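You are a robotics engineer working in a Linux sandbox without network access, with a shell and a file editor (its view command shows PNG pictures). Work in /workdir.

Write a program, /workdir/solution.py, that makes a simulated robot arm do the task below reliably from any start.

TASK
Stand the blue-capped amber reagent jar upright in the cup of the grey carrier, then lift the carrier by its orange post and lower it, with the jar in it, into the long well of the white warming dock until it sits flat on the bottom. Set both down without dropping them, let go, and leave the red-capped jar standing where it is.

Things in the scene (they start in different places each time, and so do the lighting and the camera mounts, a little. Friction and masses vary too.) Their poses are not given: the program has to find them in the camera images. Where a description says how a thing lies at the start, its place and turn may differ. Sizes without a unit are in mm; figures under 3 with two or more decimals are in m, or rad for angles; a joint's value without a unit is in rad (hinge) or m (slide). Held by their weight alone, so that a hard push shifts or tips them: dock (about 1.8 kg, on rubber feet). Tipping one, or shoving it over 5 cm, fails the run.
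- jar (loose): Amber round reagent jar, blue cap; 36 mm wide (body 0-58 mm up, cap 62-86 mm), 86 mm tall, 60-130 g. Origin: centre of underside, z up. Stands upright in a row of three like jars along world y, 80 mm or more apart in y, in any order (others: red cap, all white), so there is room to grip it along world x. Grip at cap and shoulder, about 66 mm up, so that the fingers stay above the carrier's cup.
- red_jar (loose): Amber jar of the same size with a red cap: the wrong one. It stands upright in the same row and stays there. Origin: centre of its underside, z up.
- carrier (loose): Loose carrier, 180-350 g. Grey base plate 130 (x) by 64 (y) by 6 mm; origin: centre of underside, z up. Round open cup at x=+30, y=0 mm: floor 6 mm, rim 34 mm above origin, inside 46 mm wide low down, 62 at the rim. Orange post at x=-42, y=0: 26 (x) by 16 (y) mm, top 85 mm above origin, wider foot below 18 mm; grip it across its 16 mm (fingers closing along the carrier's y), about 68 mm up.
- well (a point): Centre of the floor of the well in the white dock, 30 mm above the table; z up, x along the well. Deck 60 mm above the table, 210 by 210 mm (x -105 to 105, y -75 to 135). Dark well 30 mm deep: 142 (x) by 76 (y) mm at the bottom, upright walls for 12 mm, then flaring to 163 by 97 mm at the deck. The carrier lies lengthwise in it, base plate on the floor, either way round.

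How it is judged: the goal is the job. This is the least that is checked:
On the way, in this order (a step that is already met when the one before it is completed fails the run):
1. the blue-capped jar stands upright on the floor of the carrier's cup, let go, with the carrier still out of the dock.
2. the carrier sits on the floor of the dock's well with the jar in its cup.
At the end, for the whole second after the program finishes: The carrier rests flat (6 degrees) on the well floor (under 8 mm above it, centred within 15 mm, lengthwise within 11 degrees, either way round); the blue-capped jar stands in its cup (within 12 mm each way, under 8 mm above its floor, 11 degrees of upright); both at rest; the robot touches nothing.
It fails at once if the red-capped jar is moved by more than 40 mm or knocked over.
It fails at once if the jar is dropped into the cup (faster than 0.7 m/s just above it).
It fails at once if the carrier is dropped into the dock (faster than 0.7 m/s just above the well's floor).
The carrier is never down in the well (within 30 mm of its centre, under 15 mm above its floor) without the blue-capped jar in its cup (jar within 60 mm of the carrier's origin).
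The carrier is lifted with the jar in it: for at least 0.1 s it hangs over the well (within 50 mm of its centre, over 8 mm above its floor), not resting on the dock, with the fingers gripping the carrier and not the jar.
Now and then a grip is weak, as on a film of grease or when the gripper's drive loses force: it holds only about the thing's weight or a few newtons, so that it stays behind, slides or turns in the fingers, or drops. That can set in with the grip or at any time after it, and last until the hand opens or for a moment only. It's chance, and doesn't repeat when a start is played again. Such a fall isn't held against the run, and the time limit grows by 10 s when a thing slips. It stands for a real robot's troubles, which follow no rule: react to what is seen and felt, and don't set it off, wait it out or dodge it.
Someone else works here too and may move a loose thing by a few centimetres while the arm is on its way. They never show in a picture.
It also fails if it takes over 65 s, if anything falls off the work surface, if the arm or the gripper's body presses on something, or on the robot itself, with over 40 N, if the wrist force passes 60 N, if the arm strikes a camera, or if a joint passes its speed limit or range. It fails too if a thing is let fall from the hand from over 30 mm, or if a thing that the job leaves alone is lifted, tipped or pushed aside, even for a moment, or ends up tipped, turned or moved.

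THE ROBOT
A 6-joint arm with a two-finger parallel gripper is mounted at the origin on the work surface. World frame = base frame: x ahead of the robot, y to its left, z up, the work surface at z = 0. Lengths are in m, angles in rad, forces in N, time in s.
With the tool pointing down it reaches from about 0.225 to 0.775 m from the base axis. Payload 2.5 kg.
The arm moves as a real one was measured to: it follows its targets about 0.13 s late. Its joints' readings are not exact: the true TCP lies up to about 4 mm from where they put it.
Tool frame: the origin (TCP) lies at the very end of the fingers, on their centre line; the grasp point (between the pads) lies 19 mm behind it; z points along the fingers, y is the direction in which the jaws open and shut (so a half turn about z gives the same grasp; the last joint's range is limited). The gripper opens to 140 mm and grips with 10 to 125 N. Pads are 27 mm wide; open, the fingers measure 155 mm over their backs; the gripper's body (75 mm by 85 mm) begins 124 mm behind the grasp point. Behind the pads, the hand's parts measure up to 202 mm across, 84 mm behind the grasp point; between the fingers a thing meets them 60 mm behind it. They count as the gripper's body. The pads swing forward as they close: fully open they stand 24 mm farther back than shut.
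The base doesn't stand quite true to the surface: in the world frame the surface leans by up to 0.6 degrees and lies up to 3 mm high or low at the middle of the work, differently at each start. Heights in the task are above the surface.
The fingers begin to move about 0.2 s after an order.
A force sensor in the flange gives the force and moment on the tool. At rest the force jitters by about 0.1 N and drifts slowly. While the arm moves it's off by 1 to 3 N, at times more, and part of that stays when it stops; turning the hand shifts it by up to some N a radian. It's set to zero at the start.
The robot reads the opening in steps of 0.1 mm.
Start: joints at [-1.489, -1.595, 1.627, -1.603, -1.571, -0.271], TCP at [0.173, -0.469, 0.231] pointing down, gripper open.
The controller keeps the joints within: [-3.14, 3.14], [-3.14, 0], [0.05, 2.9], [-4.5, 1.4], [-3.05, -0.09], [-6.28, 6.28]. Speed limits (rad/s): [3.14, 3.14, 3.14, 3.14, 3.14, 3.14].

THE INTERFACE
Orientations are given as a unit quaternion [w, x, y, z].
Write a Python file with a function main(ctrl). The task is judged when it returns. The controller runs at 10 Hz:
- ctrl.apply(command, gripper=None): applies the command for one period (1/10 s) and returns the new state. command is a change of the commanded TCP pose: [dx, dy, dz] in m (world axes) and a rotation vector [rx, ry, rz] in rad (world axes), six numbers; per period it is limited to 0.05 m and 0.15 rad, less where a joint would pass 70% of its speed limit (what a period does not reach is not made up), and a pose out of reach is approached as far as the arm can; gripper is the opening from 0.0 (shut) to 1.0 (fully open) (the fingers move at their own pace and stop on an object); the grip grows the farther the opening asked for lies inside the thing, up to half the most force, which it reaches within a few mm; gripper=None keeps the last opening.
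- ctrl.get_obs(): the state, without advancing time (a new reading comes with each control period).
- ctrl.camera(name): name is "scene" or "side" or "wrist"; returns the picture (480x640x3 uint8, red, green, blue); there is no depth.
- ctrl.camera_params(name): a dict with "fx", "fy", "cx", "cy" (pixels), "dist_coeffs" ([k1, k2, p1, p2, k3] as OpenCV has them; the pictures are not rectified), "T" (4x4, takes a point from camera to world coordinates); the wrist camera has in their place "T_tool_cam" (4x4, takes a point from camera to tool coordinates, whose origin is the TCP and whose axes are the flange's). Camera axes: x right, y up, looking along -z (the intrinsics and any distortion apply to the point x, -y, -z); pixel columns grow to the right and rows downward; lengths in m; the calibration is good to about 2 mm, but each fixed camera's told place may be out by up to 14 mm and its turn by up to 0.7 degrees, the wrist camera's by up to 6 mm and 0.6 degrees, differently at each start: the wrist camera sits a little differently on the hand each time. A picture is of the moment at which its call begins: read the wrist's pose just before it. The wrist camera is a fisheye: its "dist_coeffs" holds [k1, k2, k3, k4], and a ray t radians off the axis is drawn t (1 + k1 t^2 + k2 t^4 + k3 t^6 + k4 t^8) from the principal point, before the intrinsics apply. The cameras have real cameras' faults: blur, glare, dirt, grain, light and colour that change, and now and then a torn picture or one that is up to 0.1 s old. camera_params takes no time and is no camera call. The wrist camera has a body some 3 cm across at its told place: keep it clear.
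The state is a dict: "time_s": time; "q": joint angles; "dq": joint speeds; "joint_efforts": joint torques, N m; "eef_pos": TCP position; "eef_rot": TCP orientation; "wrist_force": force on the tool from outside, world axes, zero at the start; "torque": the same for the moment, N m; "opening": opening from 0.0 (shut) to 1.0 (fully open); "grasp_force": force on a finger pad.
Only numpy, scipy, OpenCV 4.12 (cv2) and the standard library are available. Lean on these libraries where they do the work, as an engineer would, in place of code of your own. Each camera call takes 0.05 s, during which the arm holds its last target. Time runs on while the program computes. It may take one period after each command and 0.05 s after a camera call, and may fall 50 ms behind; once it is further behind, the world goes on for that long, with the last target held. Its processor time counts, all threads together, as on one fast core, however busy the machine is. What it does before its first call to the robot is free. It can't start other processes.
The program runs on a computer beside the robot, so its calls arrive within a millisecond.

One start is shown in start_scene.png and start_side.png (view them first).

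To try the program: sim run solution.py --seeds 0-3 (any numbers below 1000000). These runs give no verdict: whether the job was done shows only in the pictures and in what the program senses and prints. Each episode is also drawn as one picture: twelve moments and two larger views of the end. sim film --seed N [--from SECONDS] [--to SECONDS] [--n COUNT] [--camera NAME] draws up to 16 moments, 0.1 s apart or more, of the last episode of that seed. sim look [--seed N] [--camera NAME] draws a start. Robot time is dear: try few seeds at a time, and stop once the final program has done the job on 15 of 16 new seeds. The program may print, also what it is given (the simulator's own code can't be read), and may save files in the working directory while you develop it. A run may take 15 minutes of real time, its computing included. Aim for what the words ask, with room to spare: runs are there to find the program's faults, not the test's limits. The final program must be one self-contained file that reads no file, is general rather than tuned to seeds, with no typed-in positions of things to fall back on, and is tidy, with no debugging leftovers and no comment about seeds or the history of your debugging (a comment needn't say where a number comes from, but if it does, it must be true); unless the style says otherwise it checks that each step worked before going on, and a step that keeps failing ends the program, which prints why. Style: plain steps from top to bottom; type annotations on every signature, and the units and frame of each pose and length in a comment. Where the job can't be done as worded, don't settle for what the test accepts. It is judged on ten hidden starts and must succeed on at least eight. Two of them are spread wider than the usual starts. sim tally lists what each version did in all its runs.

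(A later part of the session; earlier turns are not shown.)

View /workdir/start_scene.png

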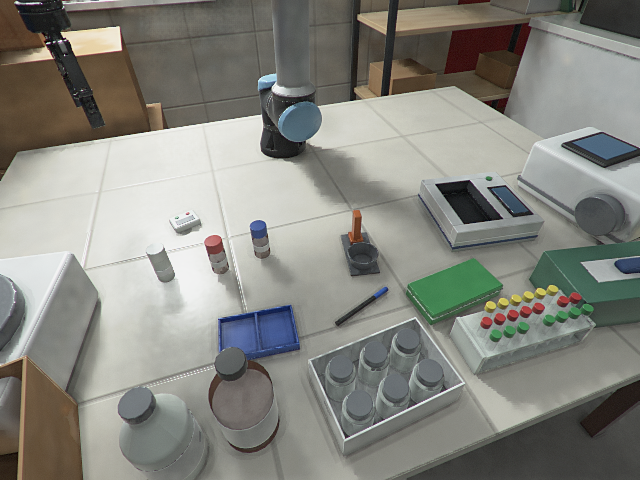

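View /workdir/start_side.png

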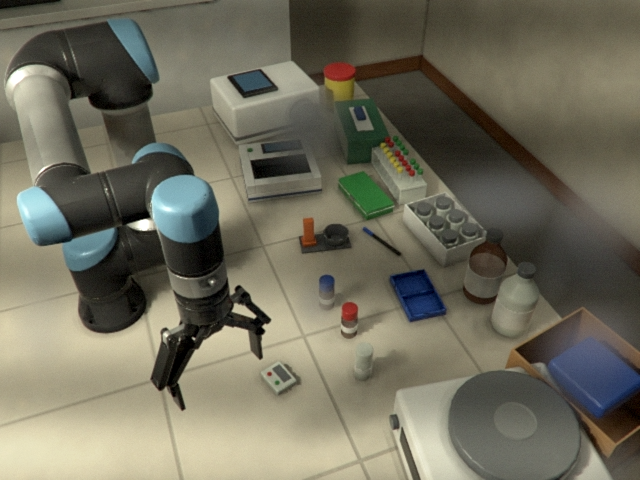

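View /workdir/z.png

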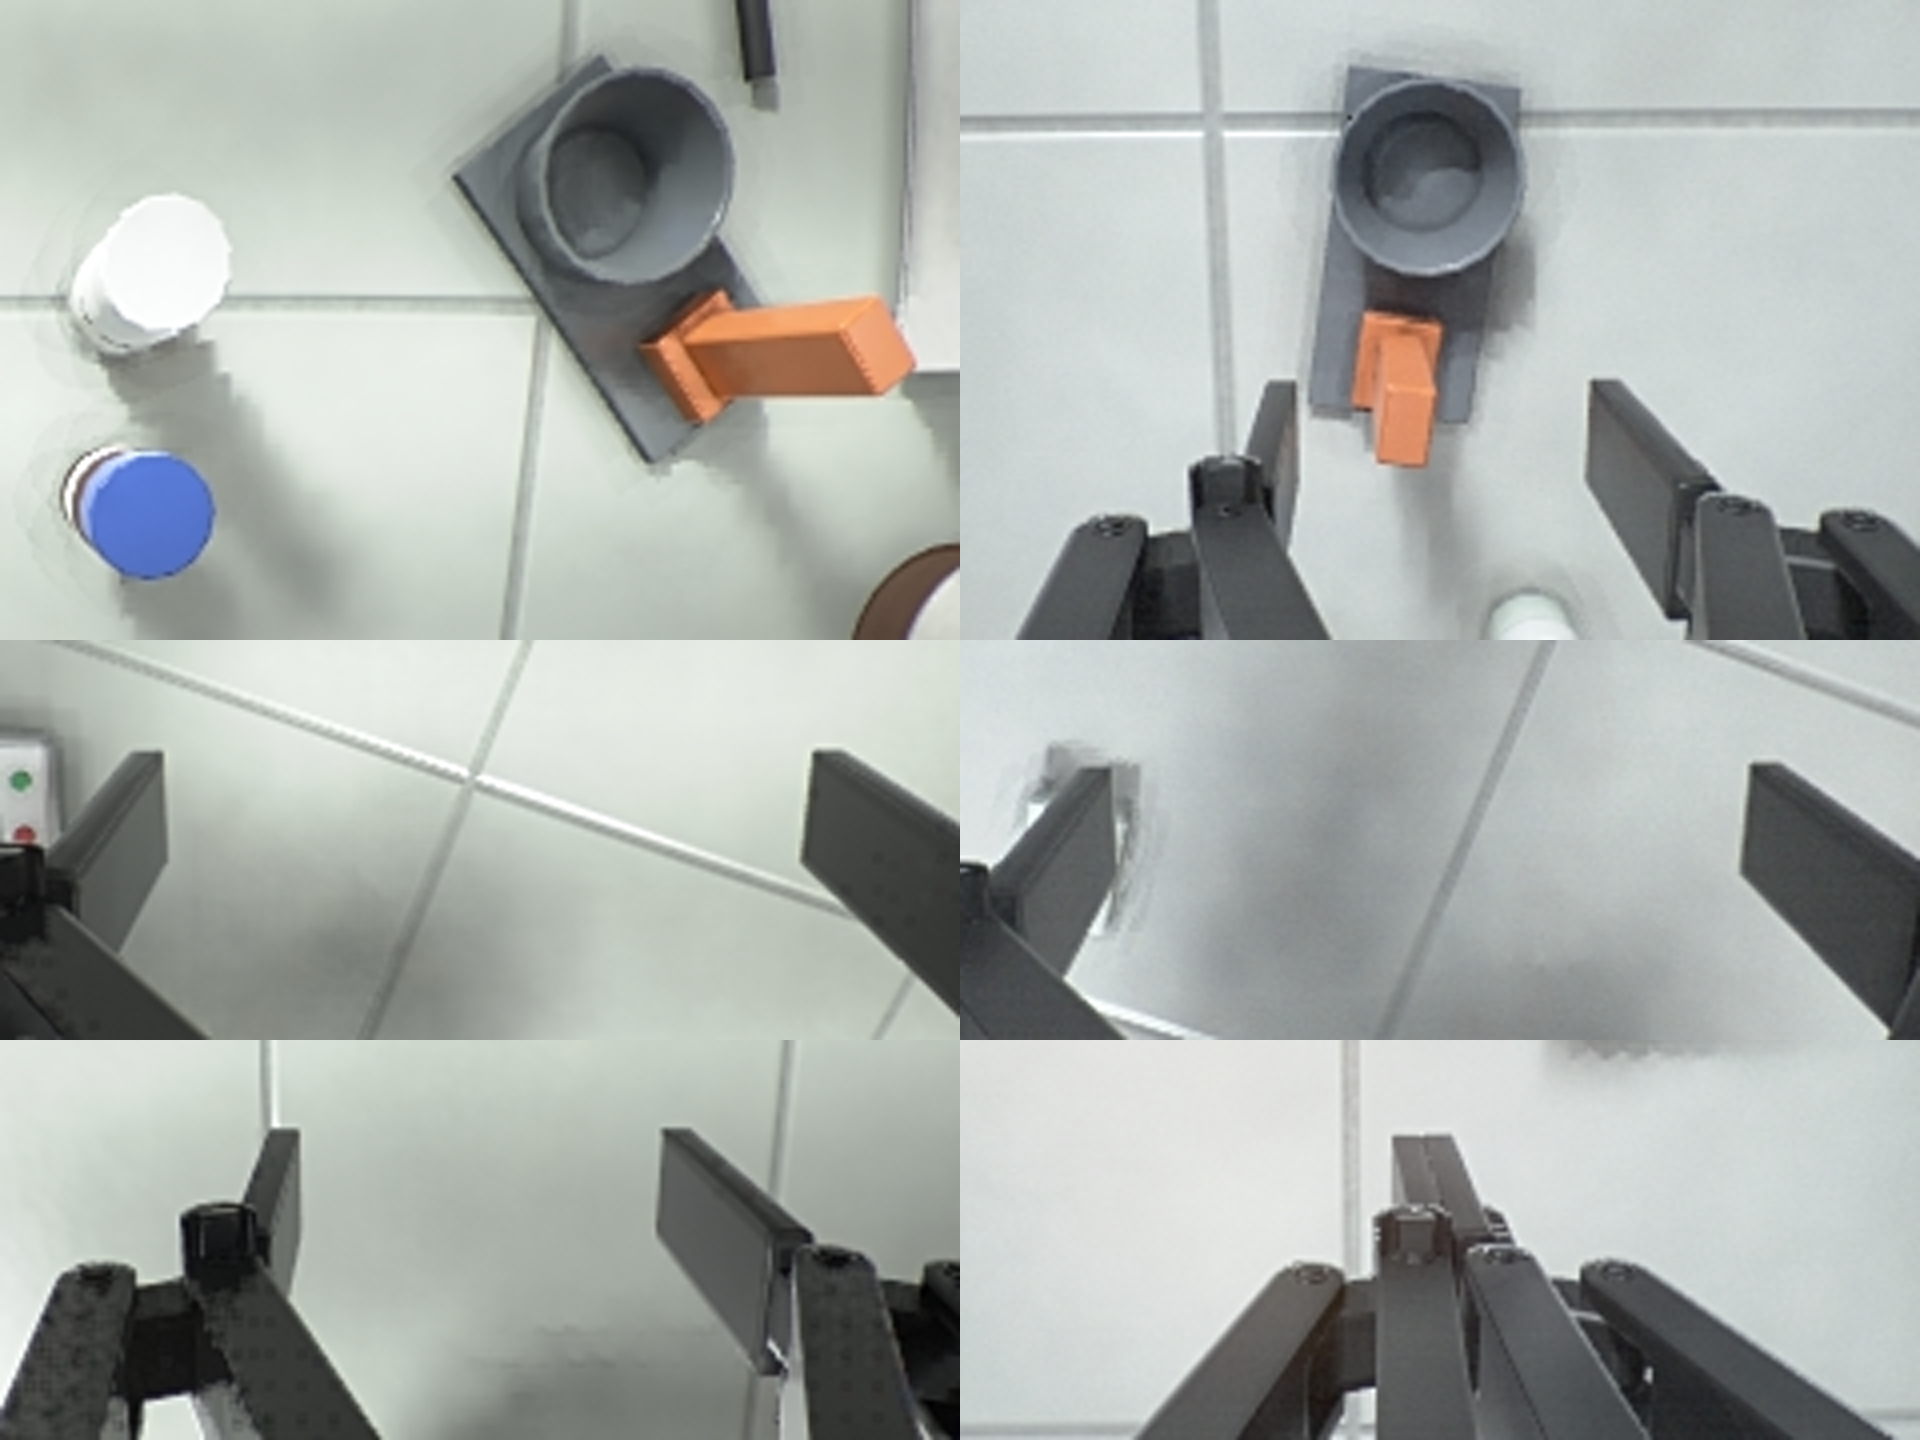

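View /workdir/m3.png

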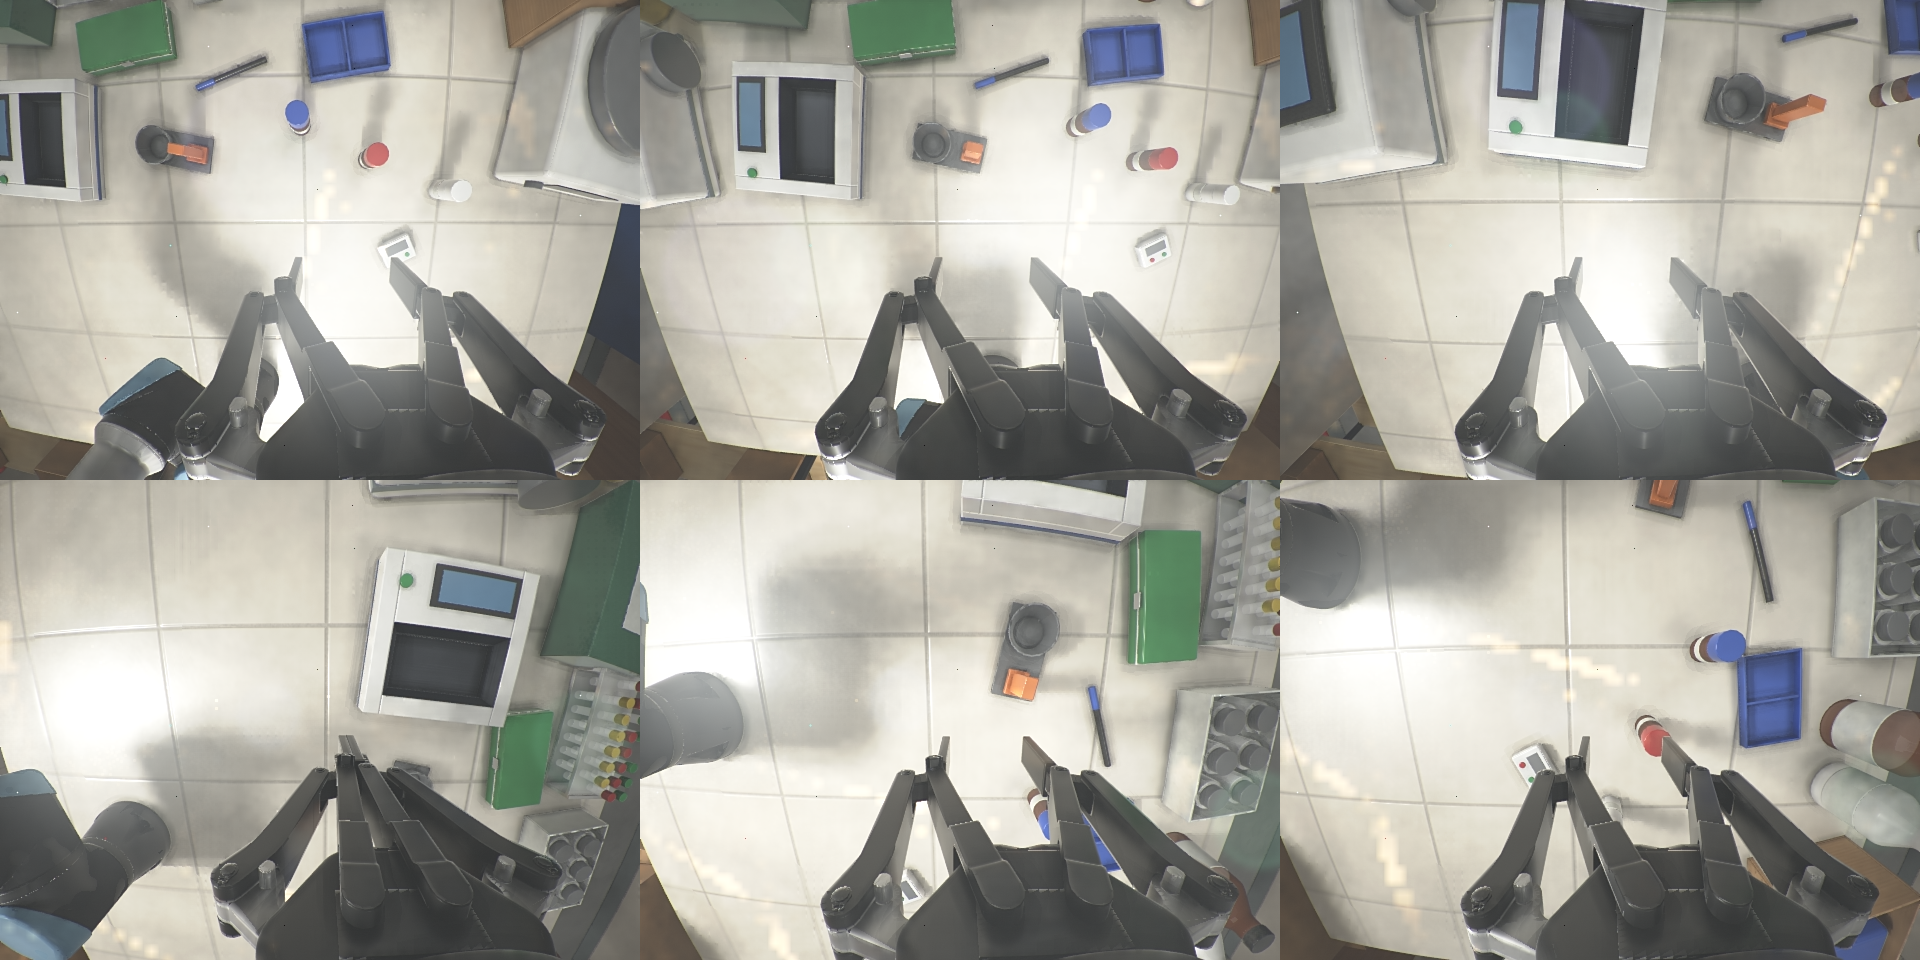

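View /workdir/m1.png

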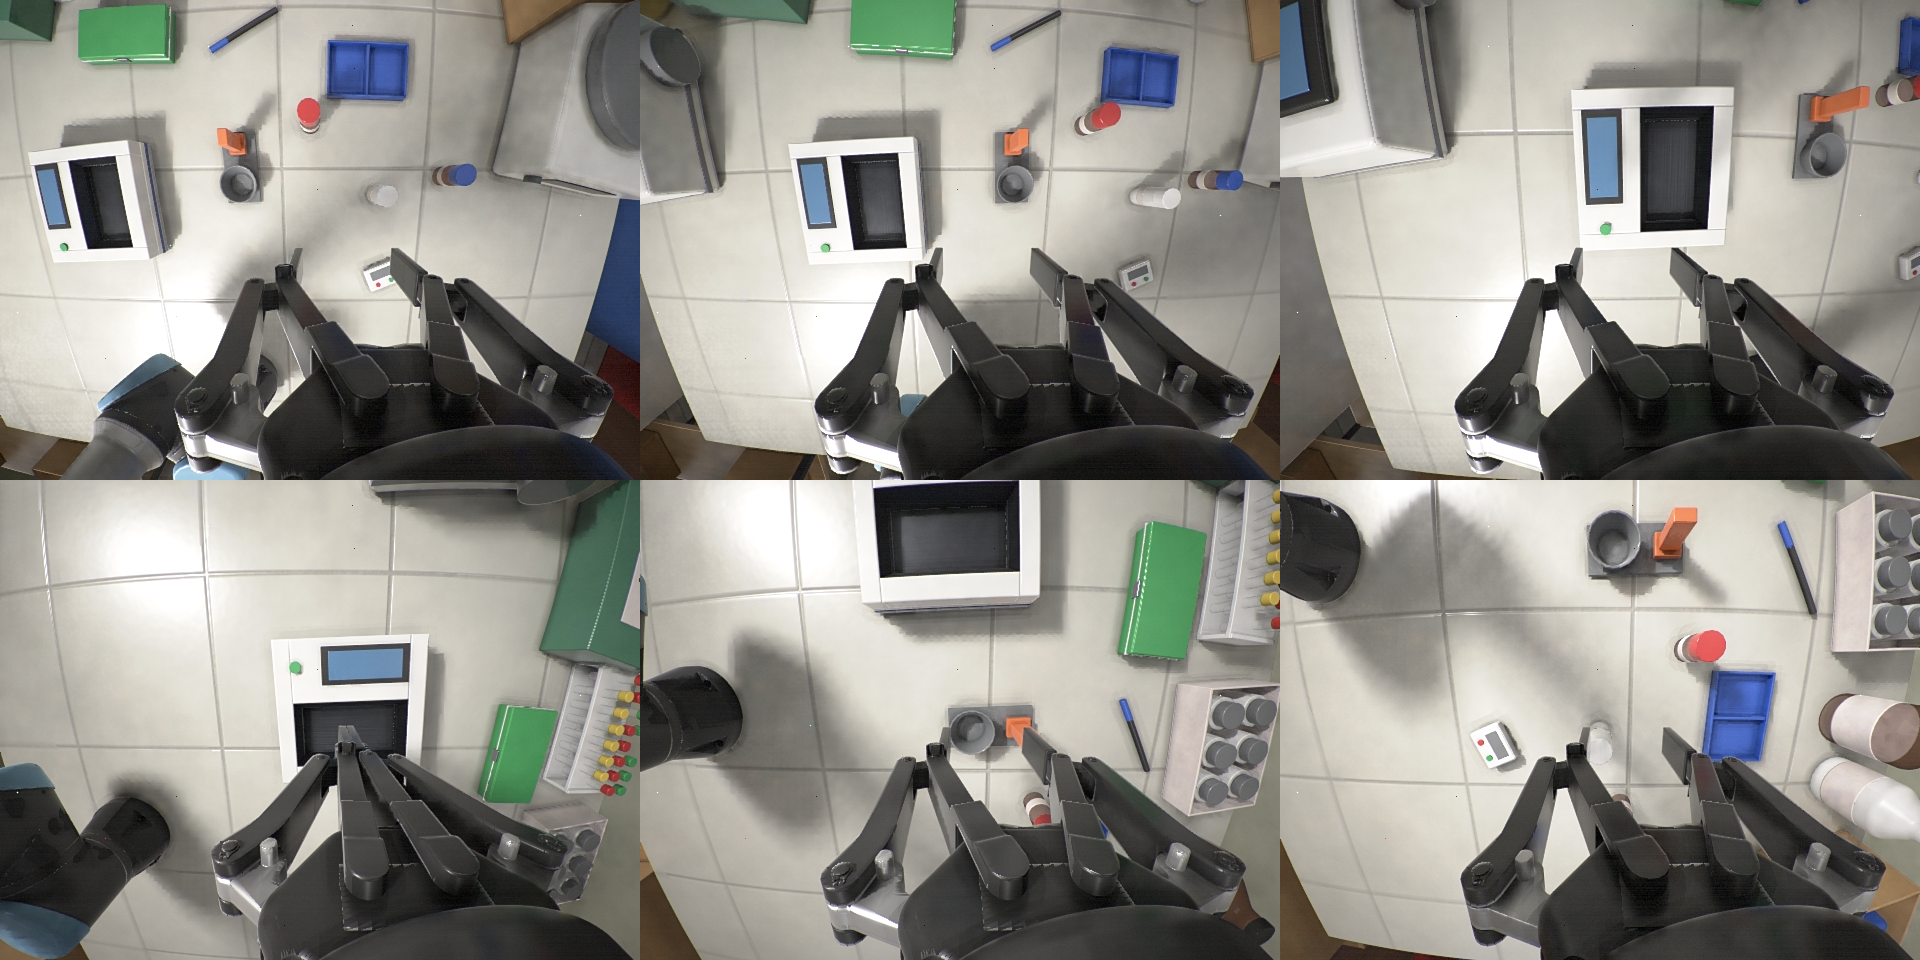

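```bash
cd /workdir; cat > vis.py <<'E'
from __future__ import annotations
import itertools
from dataclasses import dataclass
import cv2
import numpy as np
from scipy.ndimage import gaussian_filter1d, maximum_filter
from scipy.optimize import least_squares
from scipy.spatial.transform import Rotation
Array=np.ndarray
def pose(position=(0,0,0),turn=(0,0,0)):
    T=np.eye(4);T[:3,:3]=cv2.Rodrigues(np.asarray(turn,float))[0];T[:3,3]=position;return T
def carry(T,p): return np.asarray(p)@T[:3,:3].T+T[:3,3]
def box(x,y,z): return np.array(list(itertools.product(x,y,z)),float)
def drum(radius,heights,x=0.):
    a=np.linspace(0,2*np.pi,28,endpoint=False)
    return np.array([(x+radius*np.cos(t),radius*np.sin(t),z) for z in heights for t in a])
DARK=np.array([-1,-1,-1])/3;BLUE=np.array([-.5,-.5,1]);ORANGE=np.array([1,0,-1.])
def setback(w): 
    return 0.1*(np.sqrt(1-(-0.055)**2)-np.sqrt(1-((w/2-0.0055)/0.1)**2))
def hand(w):
    tip=-setback(w);parts=[]
    for s in (-1,1):
        parts.append((box((-.0135,.0135),(s*w/2,s*(w/2+.0065)),(tip,tip-.065)),DARK))
        parts.append((np.vstack([box((-.02,.02),(s*(w/2-.001),s*(w/2+.045)),(tip-.052,)),box((-.02,.024),(s*.004,s*.075),(-.15,))]),None))
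    parts.append((box((-.1,.04),(-.06,.06),(-.135,-.16)),None))
    return parts
CAP=[(drum(.017,(.062,.086)),BLUE)]
CARRIER=[(box((-.065,.065),(-.032,.032),(0,.006)),DARK),(np.vstack([drum(.033,(.034,),.03),drum(.026,(.006,),.03)]),DARK),
 (box((-.055,-.029),(-.008,.008),(.018,.085)),ORANGE),(box((-.059,-.025),(-.015,.015),(.006,.018)),ORANGE)]
WELL=[(box((-.0815,.0815),(-.0485,.0485),(.03,)),DARK)]
class View:
    def __init__(s,img,o,P,mount=None):
        s.img=img;s.K=np.array([[P['fx'],0,P['cx']],[0,P['fy'],P['cy']],[0,0,1]]);s.D=np.array(P['dist_coeffs'])
        s.tool=pose(o['eef_pos'],Rotation.from_quat(o['eef_rot'],scalar_first=True).as_rotvec());s.w=o['opening']*.14
        s.mount=P['T_tool_cam']@np.diag([1,-1,-1,1])
    def project(s,p):
        c=carry(np.linalg.inv(s.tool@s.mount),p);c[:,2]=np.maximum(c[:,2],1e-3)
        return cv2.fisheye.distortPoints((c[:,:2]/c[:,2:])[None],s.K,s.D)[0]
    def ground(s,px,z):
        C=s.tool@s.mount;r=C[:3,:3]@np.r_[cv2.fisheye.undistortPoints(np.array([[px]],float),s.K,s.D)[0,0],1]
        return C[:3,3]+r*(z-C[2,3])/r[2]
def outline(v,model,T,hide):
    hulls=[];S=[]
    for pts,tone in model:
        px=v.project(carry(T,pts)).astype(np.float32);i=cv2.convexHull(px,returnPoints=False)[:,0];hulls.append(px[i]);S.append((pts[i],px[i],tone))
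    hulls+=[cv2.convexHull(v.project(h).astype(np.float32))[:,0] for h in hide]
    out=[]
    for k,(pts,px,tone) in enumerate(S):
        if tone is None: continue
        e=np.roll(px,-1,0)-px;L=np.linalg.norm(e,axis=1);c=np.r_[0,np.cumsum(L)]
        u=np.interp(np.arange(1,c[-1],2.5),c,np.arange(len(c)));i=u.astype(int);f=(u-i)[:,None]
        p=pts[i]*(1-f)+np.roll(pts,-1,0)[i]*f;n=np.c_[e[i,1],-e[i,0]]/L[i,None]
        q=v.project(carry(T,p));ok=np.all((q>3)&(q<[636,476]),1)
        for j,h in enumerate(hulls):
            if j!=k: ok&=np.array([cv2.pointPolygonTest(h,tuple(x),True)<-2 for x in q])
        out.append(np.c_[p,n,np.tile(tone,(len(p),1))][ok])
    out=np.vstack(out);return out[:,:3],out[:,3:5],out[:,5:]
def edges(v,model,T,hide,reach):
    p,n,tone=outline(v,model,T,hide)
    if len(p)==0: return p,n,np.zeros((0,2)),np.zeros(0,bool)
    q=v.project(carry(T,p));s=np.arange(-reach-1,reach+1.01,.25)
    g=(q[:,None]+s[None,:,None]*n[:,None]).astype(np.float32)
    prof=np.einsum('nsc,nc->ns',cv2.remap(v.img,g,None,cv2.INTER_LINEAR,borderMode=cv2.BORDER_REPLICATE),tone)
    d=-4*gaussian_filter1d(prof,3,axis=1,order=1,mode='nearest');k=d.argmax(1)
    return p,n,q+s[k,None]*n,d.max(1)>7
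def fit(views,model,T0,sig,hide_hand=True,reaches=(8,4,2)):
    sig=np.array(sig,float);free=sig>0;x=np.zeros(free.sum())
    def at(x):
        d=np.zeros(6);d[free]=x*sig[free];return T0@pose(d[:3],d[3:])
    for reach in reaches:
        E=[edges(v,model,at(x),[carry(v.tool,p) for p,_ in hand(v.w)] if hide_hand else [],reach) for v in views]
        def miss(x):
            T=at(x);return np.concatenate([((v.project(carry(T,p))-q)*n).sum(1)[ok] for v,(p,n,q,ok) in zip(views,E) if len(p)]+[x])
        x=least_squares(miss,x,loss='cauchy',f_scale=reach/4,max_nfev=12).x
    r=miss(x)[:-len(x)];N=sum(len(e[0]) for e in E)
    return at(x),(abs(r)<1).sum()/max(N,1),N,np.median(r) if len(r) else 0
def draw(v,model,T,hide_hand=True,s=5,R=70):
    p,n,_=outline(v,model,T,[carry(v.tool,p) for p,_ in hand(v.w)] if hide_hand else [])
    if len(p)==0: return np.zeros((2*R*s,2*R*s,3),np.uint8)
    q=v.project(carry(T,p));c=np.round((q.min(0)+q.max(0))/2)-R
    I=cv2.warpAffine(v.img[...,::-1].copy(),np.array([[s,0,-s*c[0]],[0,s,-s*c[1]]],float),(2*R*s,2*R*s),flags=cv2.INTER_CUBIC)
    for x in (q-c)*s: cv2.circle(I,tuple(np.round(x).astype(int)),1,(0,255,0),-1)
    return I
E
cat > t1.py <<'E'
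from vis import *
import pickle,glob,copy,time
np.set_printoptions(precision=1,suppress=True,linewidth=200)
# hand-picked pixel guesses in view 2: well, yaw; cup, post top; cap
G=[((197,145),20,(422,62),(472,13),(492,160)),((231,202),0,(375,185),(381,135),(595,180)),((127,132),13,(328,181),(376,187),(458,215)),((166,135),-3,(291,139),(333,153),(461,113))]
ims=[]
for f,g in zip(sorted(glob.glob('data/s_*')),G):
    P,s,l=pickle.load(open(f,'rb'));V=[View(x[2],x[1],P['wrist']) for x in s if x[0]=='wrist']
    print(f)
    for v in V:
        u=copy.copy(v);u.tool=np.eye(4)
        T,q,N,m=fit([u],hand(v.w),np.eye(4),[.004]*3+[0,0,.005],False,(10,5,2));print(' fingers',round(v.w,3),T[:3,3]*1e3,round(np.degrees(T[1,0]),2),round(q,2),N,round(m,2))
        if v is V[0]: T0=T;a=draw(u,hand(v.w),T,False,2,120)
    for v in V: v.mount=np.linalg.inv(T0)@v.mount
    v=V[2]
    W=pose(v.ground(g[0],.06)-[0,0,.03],(0,0,np.radians(g[1])));c=v.ground(g[2],.034);p=v.ground(g[3],.085)
    C=pose((c[0],c[1],0),(0,0,np.arctan2(*(c-p)[1::-1])))@pose((-.03,0,0));J=pose(v.ground(g[4],.086)-[0,0,.086])
    row=[a]
    for nm,M,T,sg in (('well',WELL,W,[.02,.02,.004,0,0,.2]),('car',CARRIER,C,[.02,.02,.004,0,0,.2]),('jar',CAP,J,[.02,.02,.004,0,0,0])):
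        T=fit([v],M,T,sg)[0];T,q,N,m=fit(V[1:4],M,T,sg);print(nm,'all',T[:3,3]*1e3,round(q,2),N,round(m,2))
        for i,u in enumerate(V[1:]):
            t=time.time();T1,q,N,m=fit([u],M,T,sg)
            if N>20:print('   ',i+1,(T1-T)[:3,3]*1e3,round(np.degrees(np.arctan2(T1[1,0],T1[0,0])),1),round(q,2),N,round(m,2),round(time.time()-t,3))
        row.append(draw(V[{'well':3,'car':3,'jar':2}[nm]],M,T,True,4,60))
    ims.append(np.hstack(row))
cv2.imwrite('z.png',np.vstack(ims))
E
python3 t1.py
```

View /workdir/z.png

```text
data/s_1.0470.pkl
 fingers 0.14 [ 0.1 -1.2 -4.1] -0.07 1.0 42 0.01
 fingers 0.084 [ 0.4 -1.1 -5.4] 0.01 1.0 33 -0.02
 fingers 0.084 [ 0.5 -1.2 -5.3] 0.0 1.0 33 -0.02
 fingers 0.084 [ 0.3 -1.3 -5.1] -0.01 1.0 33 -0.04
 fingers 0.0 [-0.7 -0.3 -0.8] -0.0 0.91 11 -0.11
 fingers 0.07 [ 0.3 -1.3 -5.4] -0.01 1.0 32 -0.03
 fingers 0.07 [-0.2 -1.4 -5. ] 0.16 0.91 32 0.04
well all [509.9 282.6  31.7] 0.99 413 0.2
    1 [ 0.8 -0.1  0.7] 17.3 1.0 112 0.04 0.011
    2 [ 0.7 -0.3  0.6] 17.0 1.0 130 -0.0 0.012
    3 [ 0.  -0.3 -1.6] 16.6 1.0 171 -0.01 0.014
    4 [-0.2 -1.3 -1.8] 16.7 1.0 139 0.01 0.013
    5 [ 0.4 -2.4 -0.2] 16.9 1.0 88 -0.0 0.015
car all [ 676.6 -118.6    1.4] 0.76 240 0.15
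    1 [ 0.3 -0.2  0.9] 130.7 0.92 89 0.03 0.021
    2 [-1.6  1.2 -0.8] 130.8 0.85 97 0.04 0.021
    3 [-0.6 -1.3 -5.5] 130.5 0.98 55 0.03 0.021
    6 [ 0.9 -1.5 -2.3] 130.5 0.92 129 0.06 0.025
jar all [ 491.5 -202.    -1.9] 1.0 63 -0.24
    1 [-0.3  0.8  9.2] 0.0 1.0 30 -0.02 0.009
    2 [-0.8  2.7  3.5] 0.0 1.0 34 -0.08 0.007
    6 [-0.7 -0.8  7. ] 0.0 0.92 40 -0.0 0.008
data/s_1.0561.pkl
 fingers 0.14 [2.7 1.1 1.8] 0.15 1.0 33 0.02
 fingers 0.084 [ 3.   0.7 -0.3] -0.0 0.9 29 0.01
 fingers 0.084 [2.9 1.  0.6] 0.09 1.0 28 0.01
 fingers 0.084 [3.  1.  0.9] 0.03 1.0 28 -0.02
 fingers 0.0 [ 0.   9.  -0.1] 0.0 0.08 12 0.03
 fingers 0.07 [ 3.   0.8 -0.8] 0.07 0.88 26 0.01
 fingers 0.07 [ 3.1  0.7 -0.3] 0.02 1.0 26 0.02
well all [419.4 223.2  30.6] 1.0 388 0.0
    1 [-0.2 -0.3  0.2] 2.7 1.0 111 0.01 0.01
    2 [-0.1  0.4 -0.4] 2.5 1.0 121 -0.0 0.011
    3 [ 0.1 -0.2 -0.3] 2.4 1.0 156 0.03 0.012
    4 [ 0.5 -0.5  0.7] 2.4 1.0 70 -0.01 0.011
    5 [ 0.4 -0.9  1.2] 2.5 1.0 154 0.01 0.013
car all [481.6 -23.7  -3.7] 0.83 256 0.05
    1 [ 0.1  0.2 -0.5] -178.0 0.67 75 -0.11 0.019
    2 [0.3 0.3 0.8] -177.6 0.89 65 -0.0 0.016
    3 [-0.1 -1.8 -1.8] -177.6 0.8 114 0.05 0.019
    5 [ 0.9  1.7 12. ] -177.7 0.92 50 -0.02 0.018
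    6 [-1.3 -5.   7.9] -177.7 0.54 121 -0.0 0.022
jar all [ 468.8 -413.    -8. ] 1.0 64 -0.02
    1 [-0.1  3.6  6.2] 0.0 1.0 32 -0.1 0.008
    2 [-0.1  0.8  0.5] 0.0 1.0 32 -0.03 0.006
data/s_1.0567.pkl
 fingers 0.14 [-4.  -4.5 -1.7] -0.42 1.0 44 0.03
 fingers 0.084 [-3.7 -4.5 -2.5] -0.12 1.0 37 0.03
 fingers 0.084 [-3.7 -4.5 -2.3] -0.14 0.97 37 -0.03
 fingers 0.084 [-3.7 -4.6 -2.2] -0.25 1.0 37 0.02
 fingers 0.0 [-4.3 -4.  -0.7] -0.0 0.75 12 -0.15
 fingers 0.07 [-3.6 -4.7 -2.4] -0.09 1.0 35 0.01
 fingers 0.07 [-3.7 -4.7 -2.6] -0.06 1.0 36 -0.02
well all [544.6 396.2  31. ] 0.99 340 0.01
    1 [ 0.9  2.3 -1.7] 9.8 1.0 61 0.0 0.01
    2 [ 0.4  0.5 -0.3] 9.9 1.0 123 -0.01 0.011
    3 [-0.   0.1 -1.3] 10.0 1.0 158 -0.01 0.013
    4 [ 0.9 -0.5 -2.4] 10.1 1.0 157 -0.0 0.012
car all [458.3  23.6  -3.5] 0.83 238 -0.13
    1 [  1.  -10.5  18.4] 82.4 0.79 68 0.07 0.019
    2 [ 0.5 -0.2  6. ] 82.4 0.86 57 -0.05 0.021
    3 [-0.2 -0.8 -1. ] 82.3 0.9 115 0.02 0.018
    5 [ 1.1 -1.9  3.5] 82.3 0.86 85 -0.03 0.021
    6 [ 1.4 -7.4 15.7] 82.6 0.7 82 0.01 0.023
jar all [ 404.7 -157.4   -3.8] 1.0 78 -0.14
    1 [0.  0.3 0.5] 0.0 1.0 27 -0.01 0.006
    2 [1.  2.3 5.6] 0.0 1.0 31 -0.11 0.008
    3 [0.  1.  0.3] 0.0 1.0 21 -0.02 0.007
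    6 [ 1.6 -1.4  7.7] 0.0 1.0 40 -0.01 0.008
data/s_1.0615.pkl
 fingers 0.14 [-5.9  0.7 -0.2] 0.3 1.0 47 0.0
 fingers 0.084 [-5.7  0.5 -1.3] 0.04 0.89 38 0.03
 fingers 0.084 [-5.8  0.6 -1.3] 0.04 0.84 38 0.06
 fingers 0.084 [-5.7  0.5 -1.5] 0.05 0.84 38 0.08
 fingers 0.0 [-5.9  1.2 -0.4] -0.0 0.85 13 -0.02
 fingers 0.07 [-5.5  0.5 -1.6] 0.03 1.0 35 0.04
 fingers 0.07 [-5.2  0.5 -3.7] 0.56 0.92 36 0.11
well all [546.1 329.3  29.9] 0.95 391 -0.23
    1 [-1.3 -2.4  1.2] -5.4 1.0 108 -0.0 0.009
    2 [-0.4 -1.4  2.9] -5.6 1.0 128 0.0 0.011
    3 [-0.2 -0.1  2.6] -5.8 1.0 154 0.0 0.013
    4 [ 0.4 -0.1  4. ] -5.8 1.0 151 0.01 0.013
    5 [2.6 0.6 0.1] -5.4 1.0 36 -0.01 0.012
car all [525.   95.8  -2.7] 0.75 251 -0.2
    1 [-1.2 -2.2  3.5] 78.3 0.9 69 -0.03 0.017
    2 [-0.1 -0.4  1.8] 78.6 0.84 68 -0.04 0.016
    3 [0.5 0.3 0.3] 77.9 0.66 117 0.01 0.022
    5 [ 0.9 -0.3  3.5] 77.7 0.89 95 0.01 0.021
    6 [-2.5 -4.7  9.8] 78.9 0.81 43 -0.03 0.023
jar all [ 566.2 -138.7   -2.9] 0.89 80 -0.23
    1 [-2.5 -0.7  6.8] 0.0 0.94 32 -0.05 0.009
    2 [-0.9  2.1  4.4] 0.0 0.97 35 -0.09 0.009
    6 [14.4 -9.3  4.8] 0.0 1.0 44 -0.01 0.016
```

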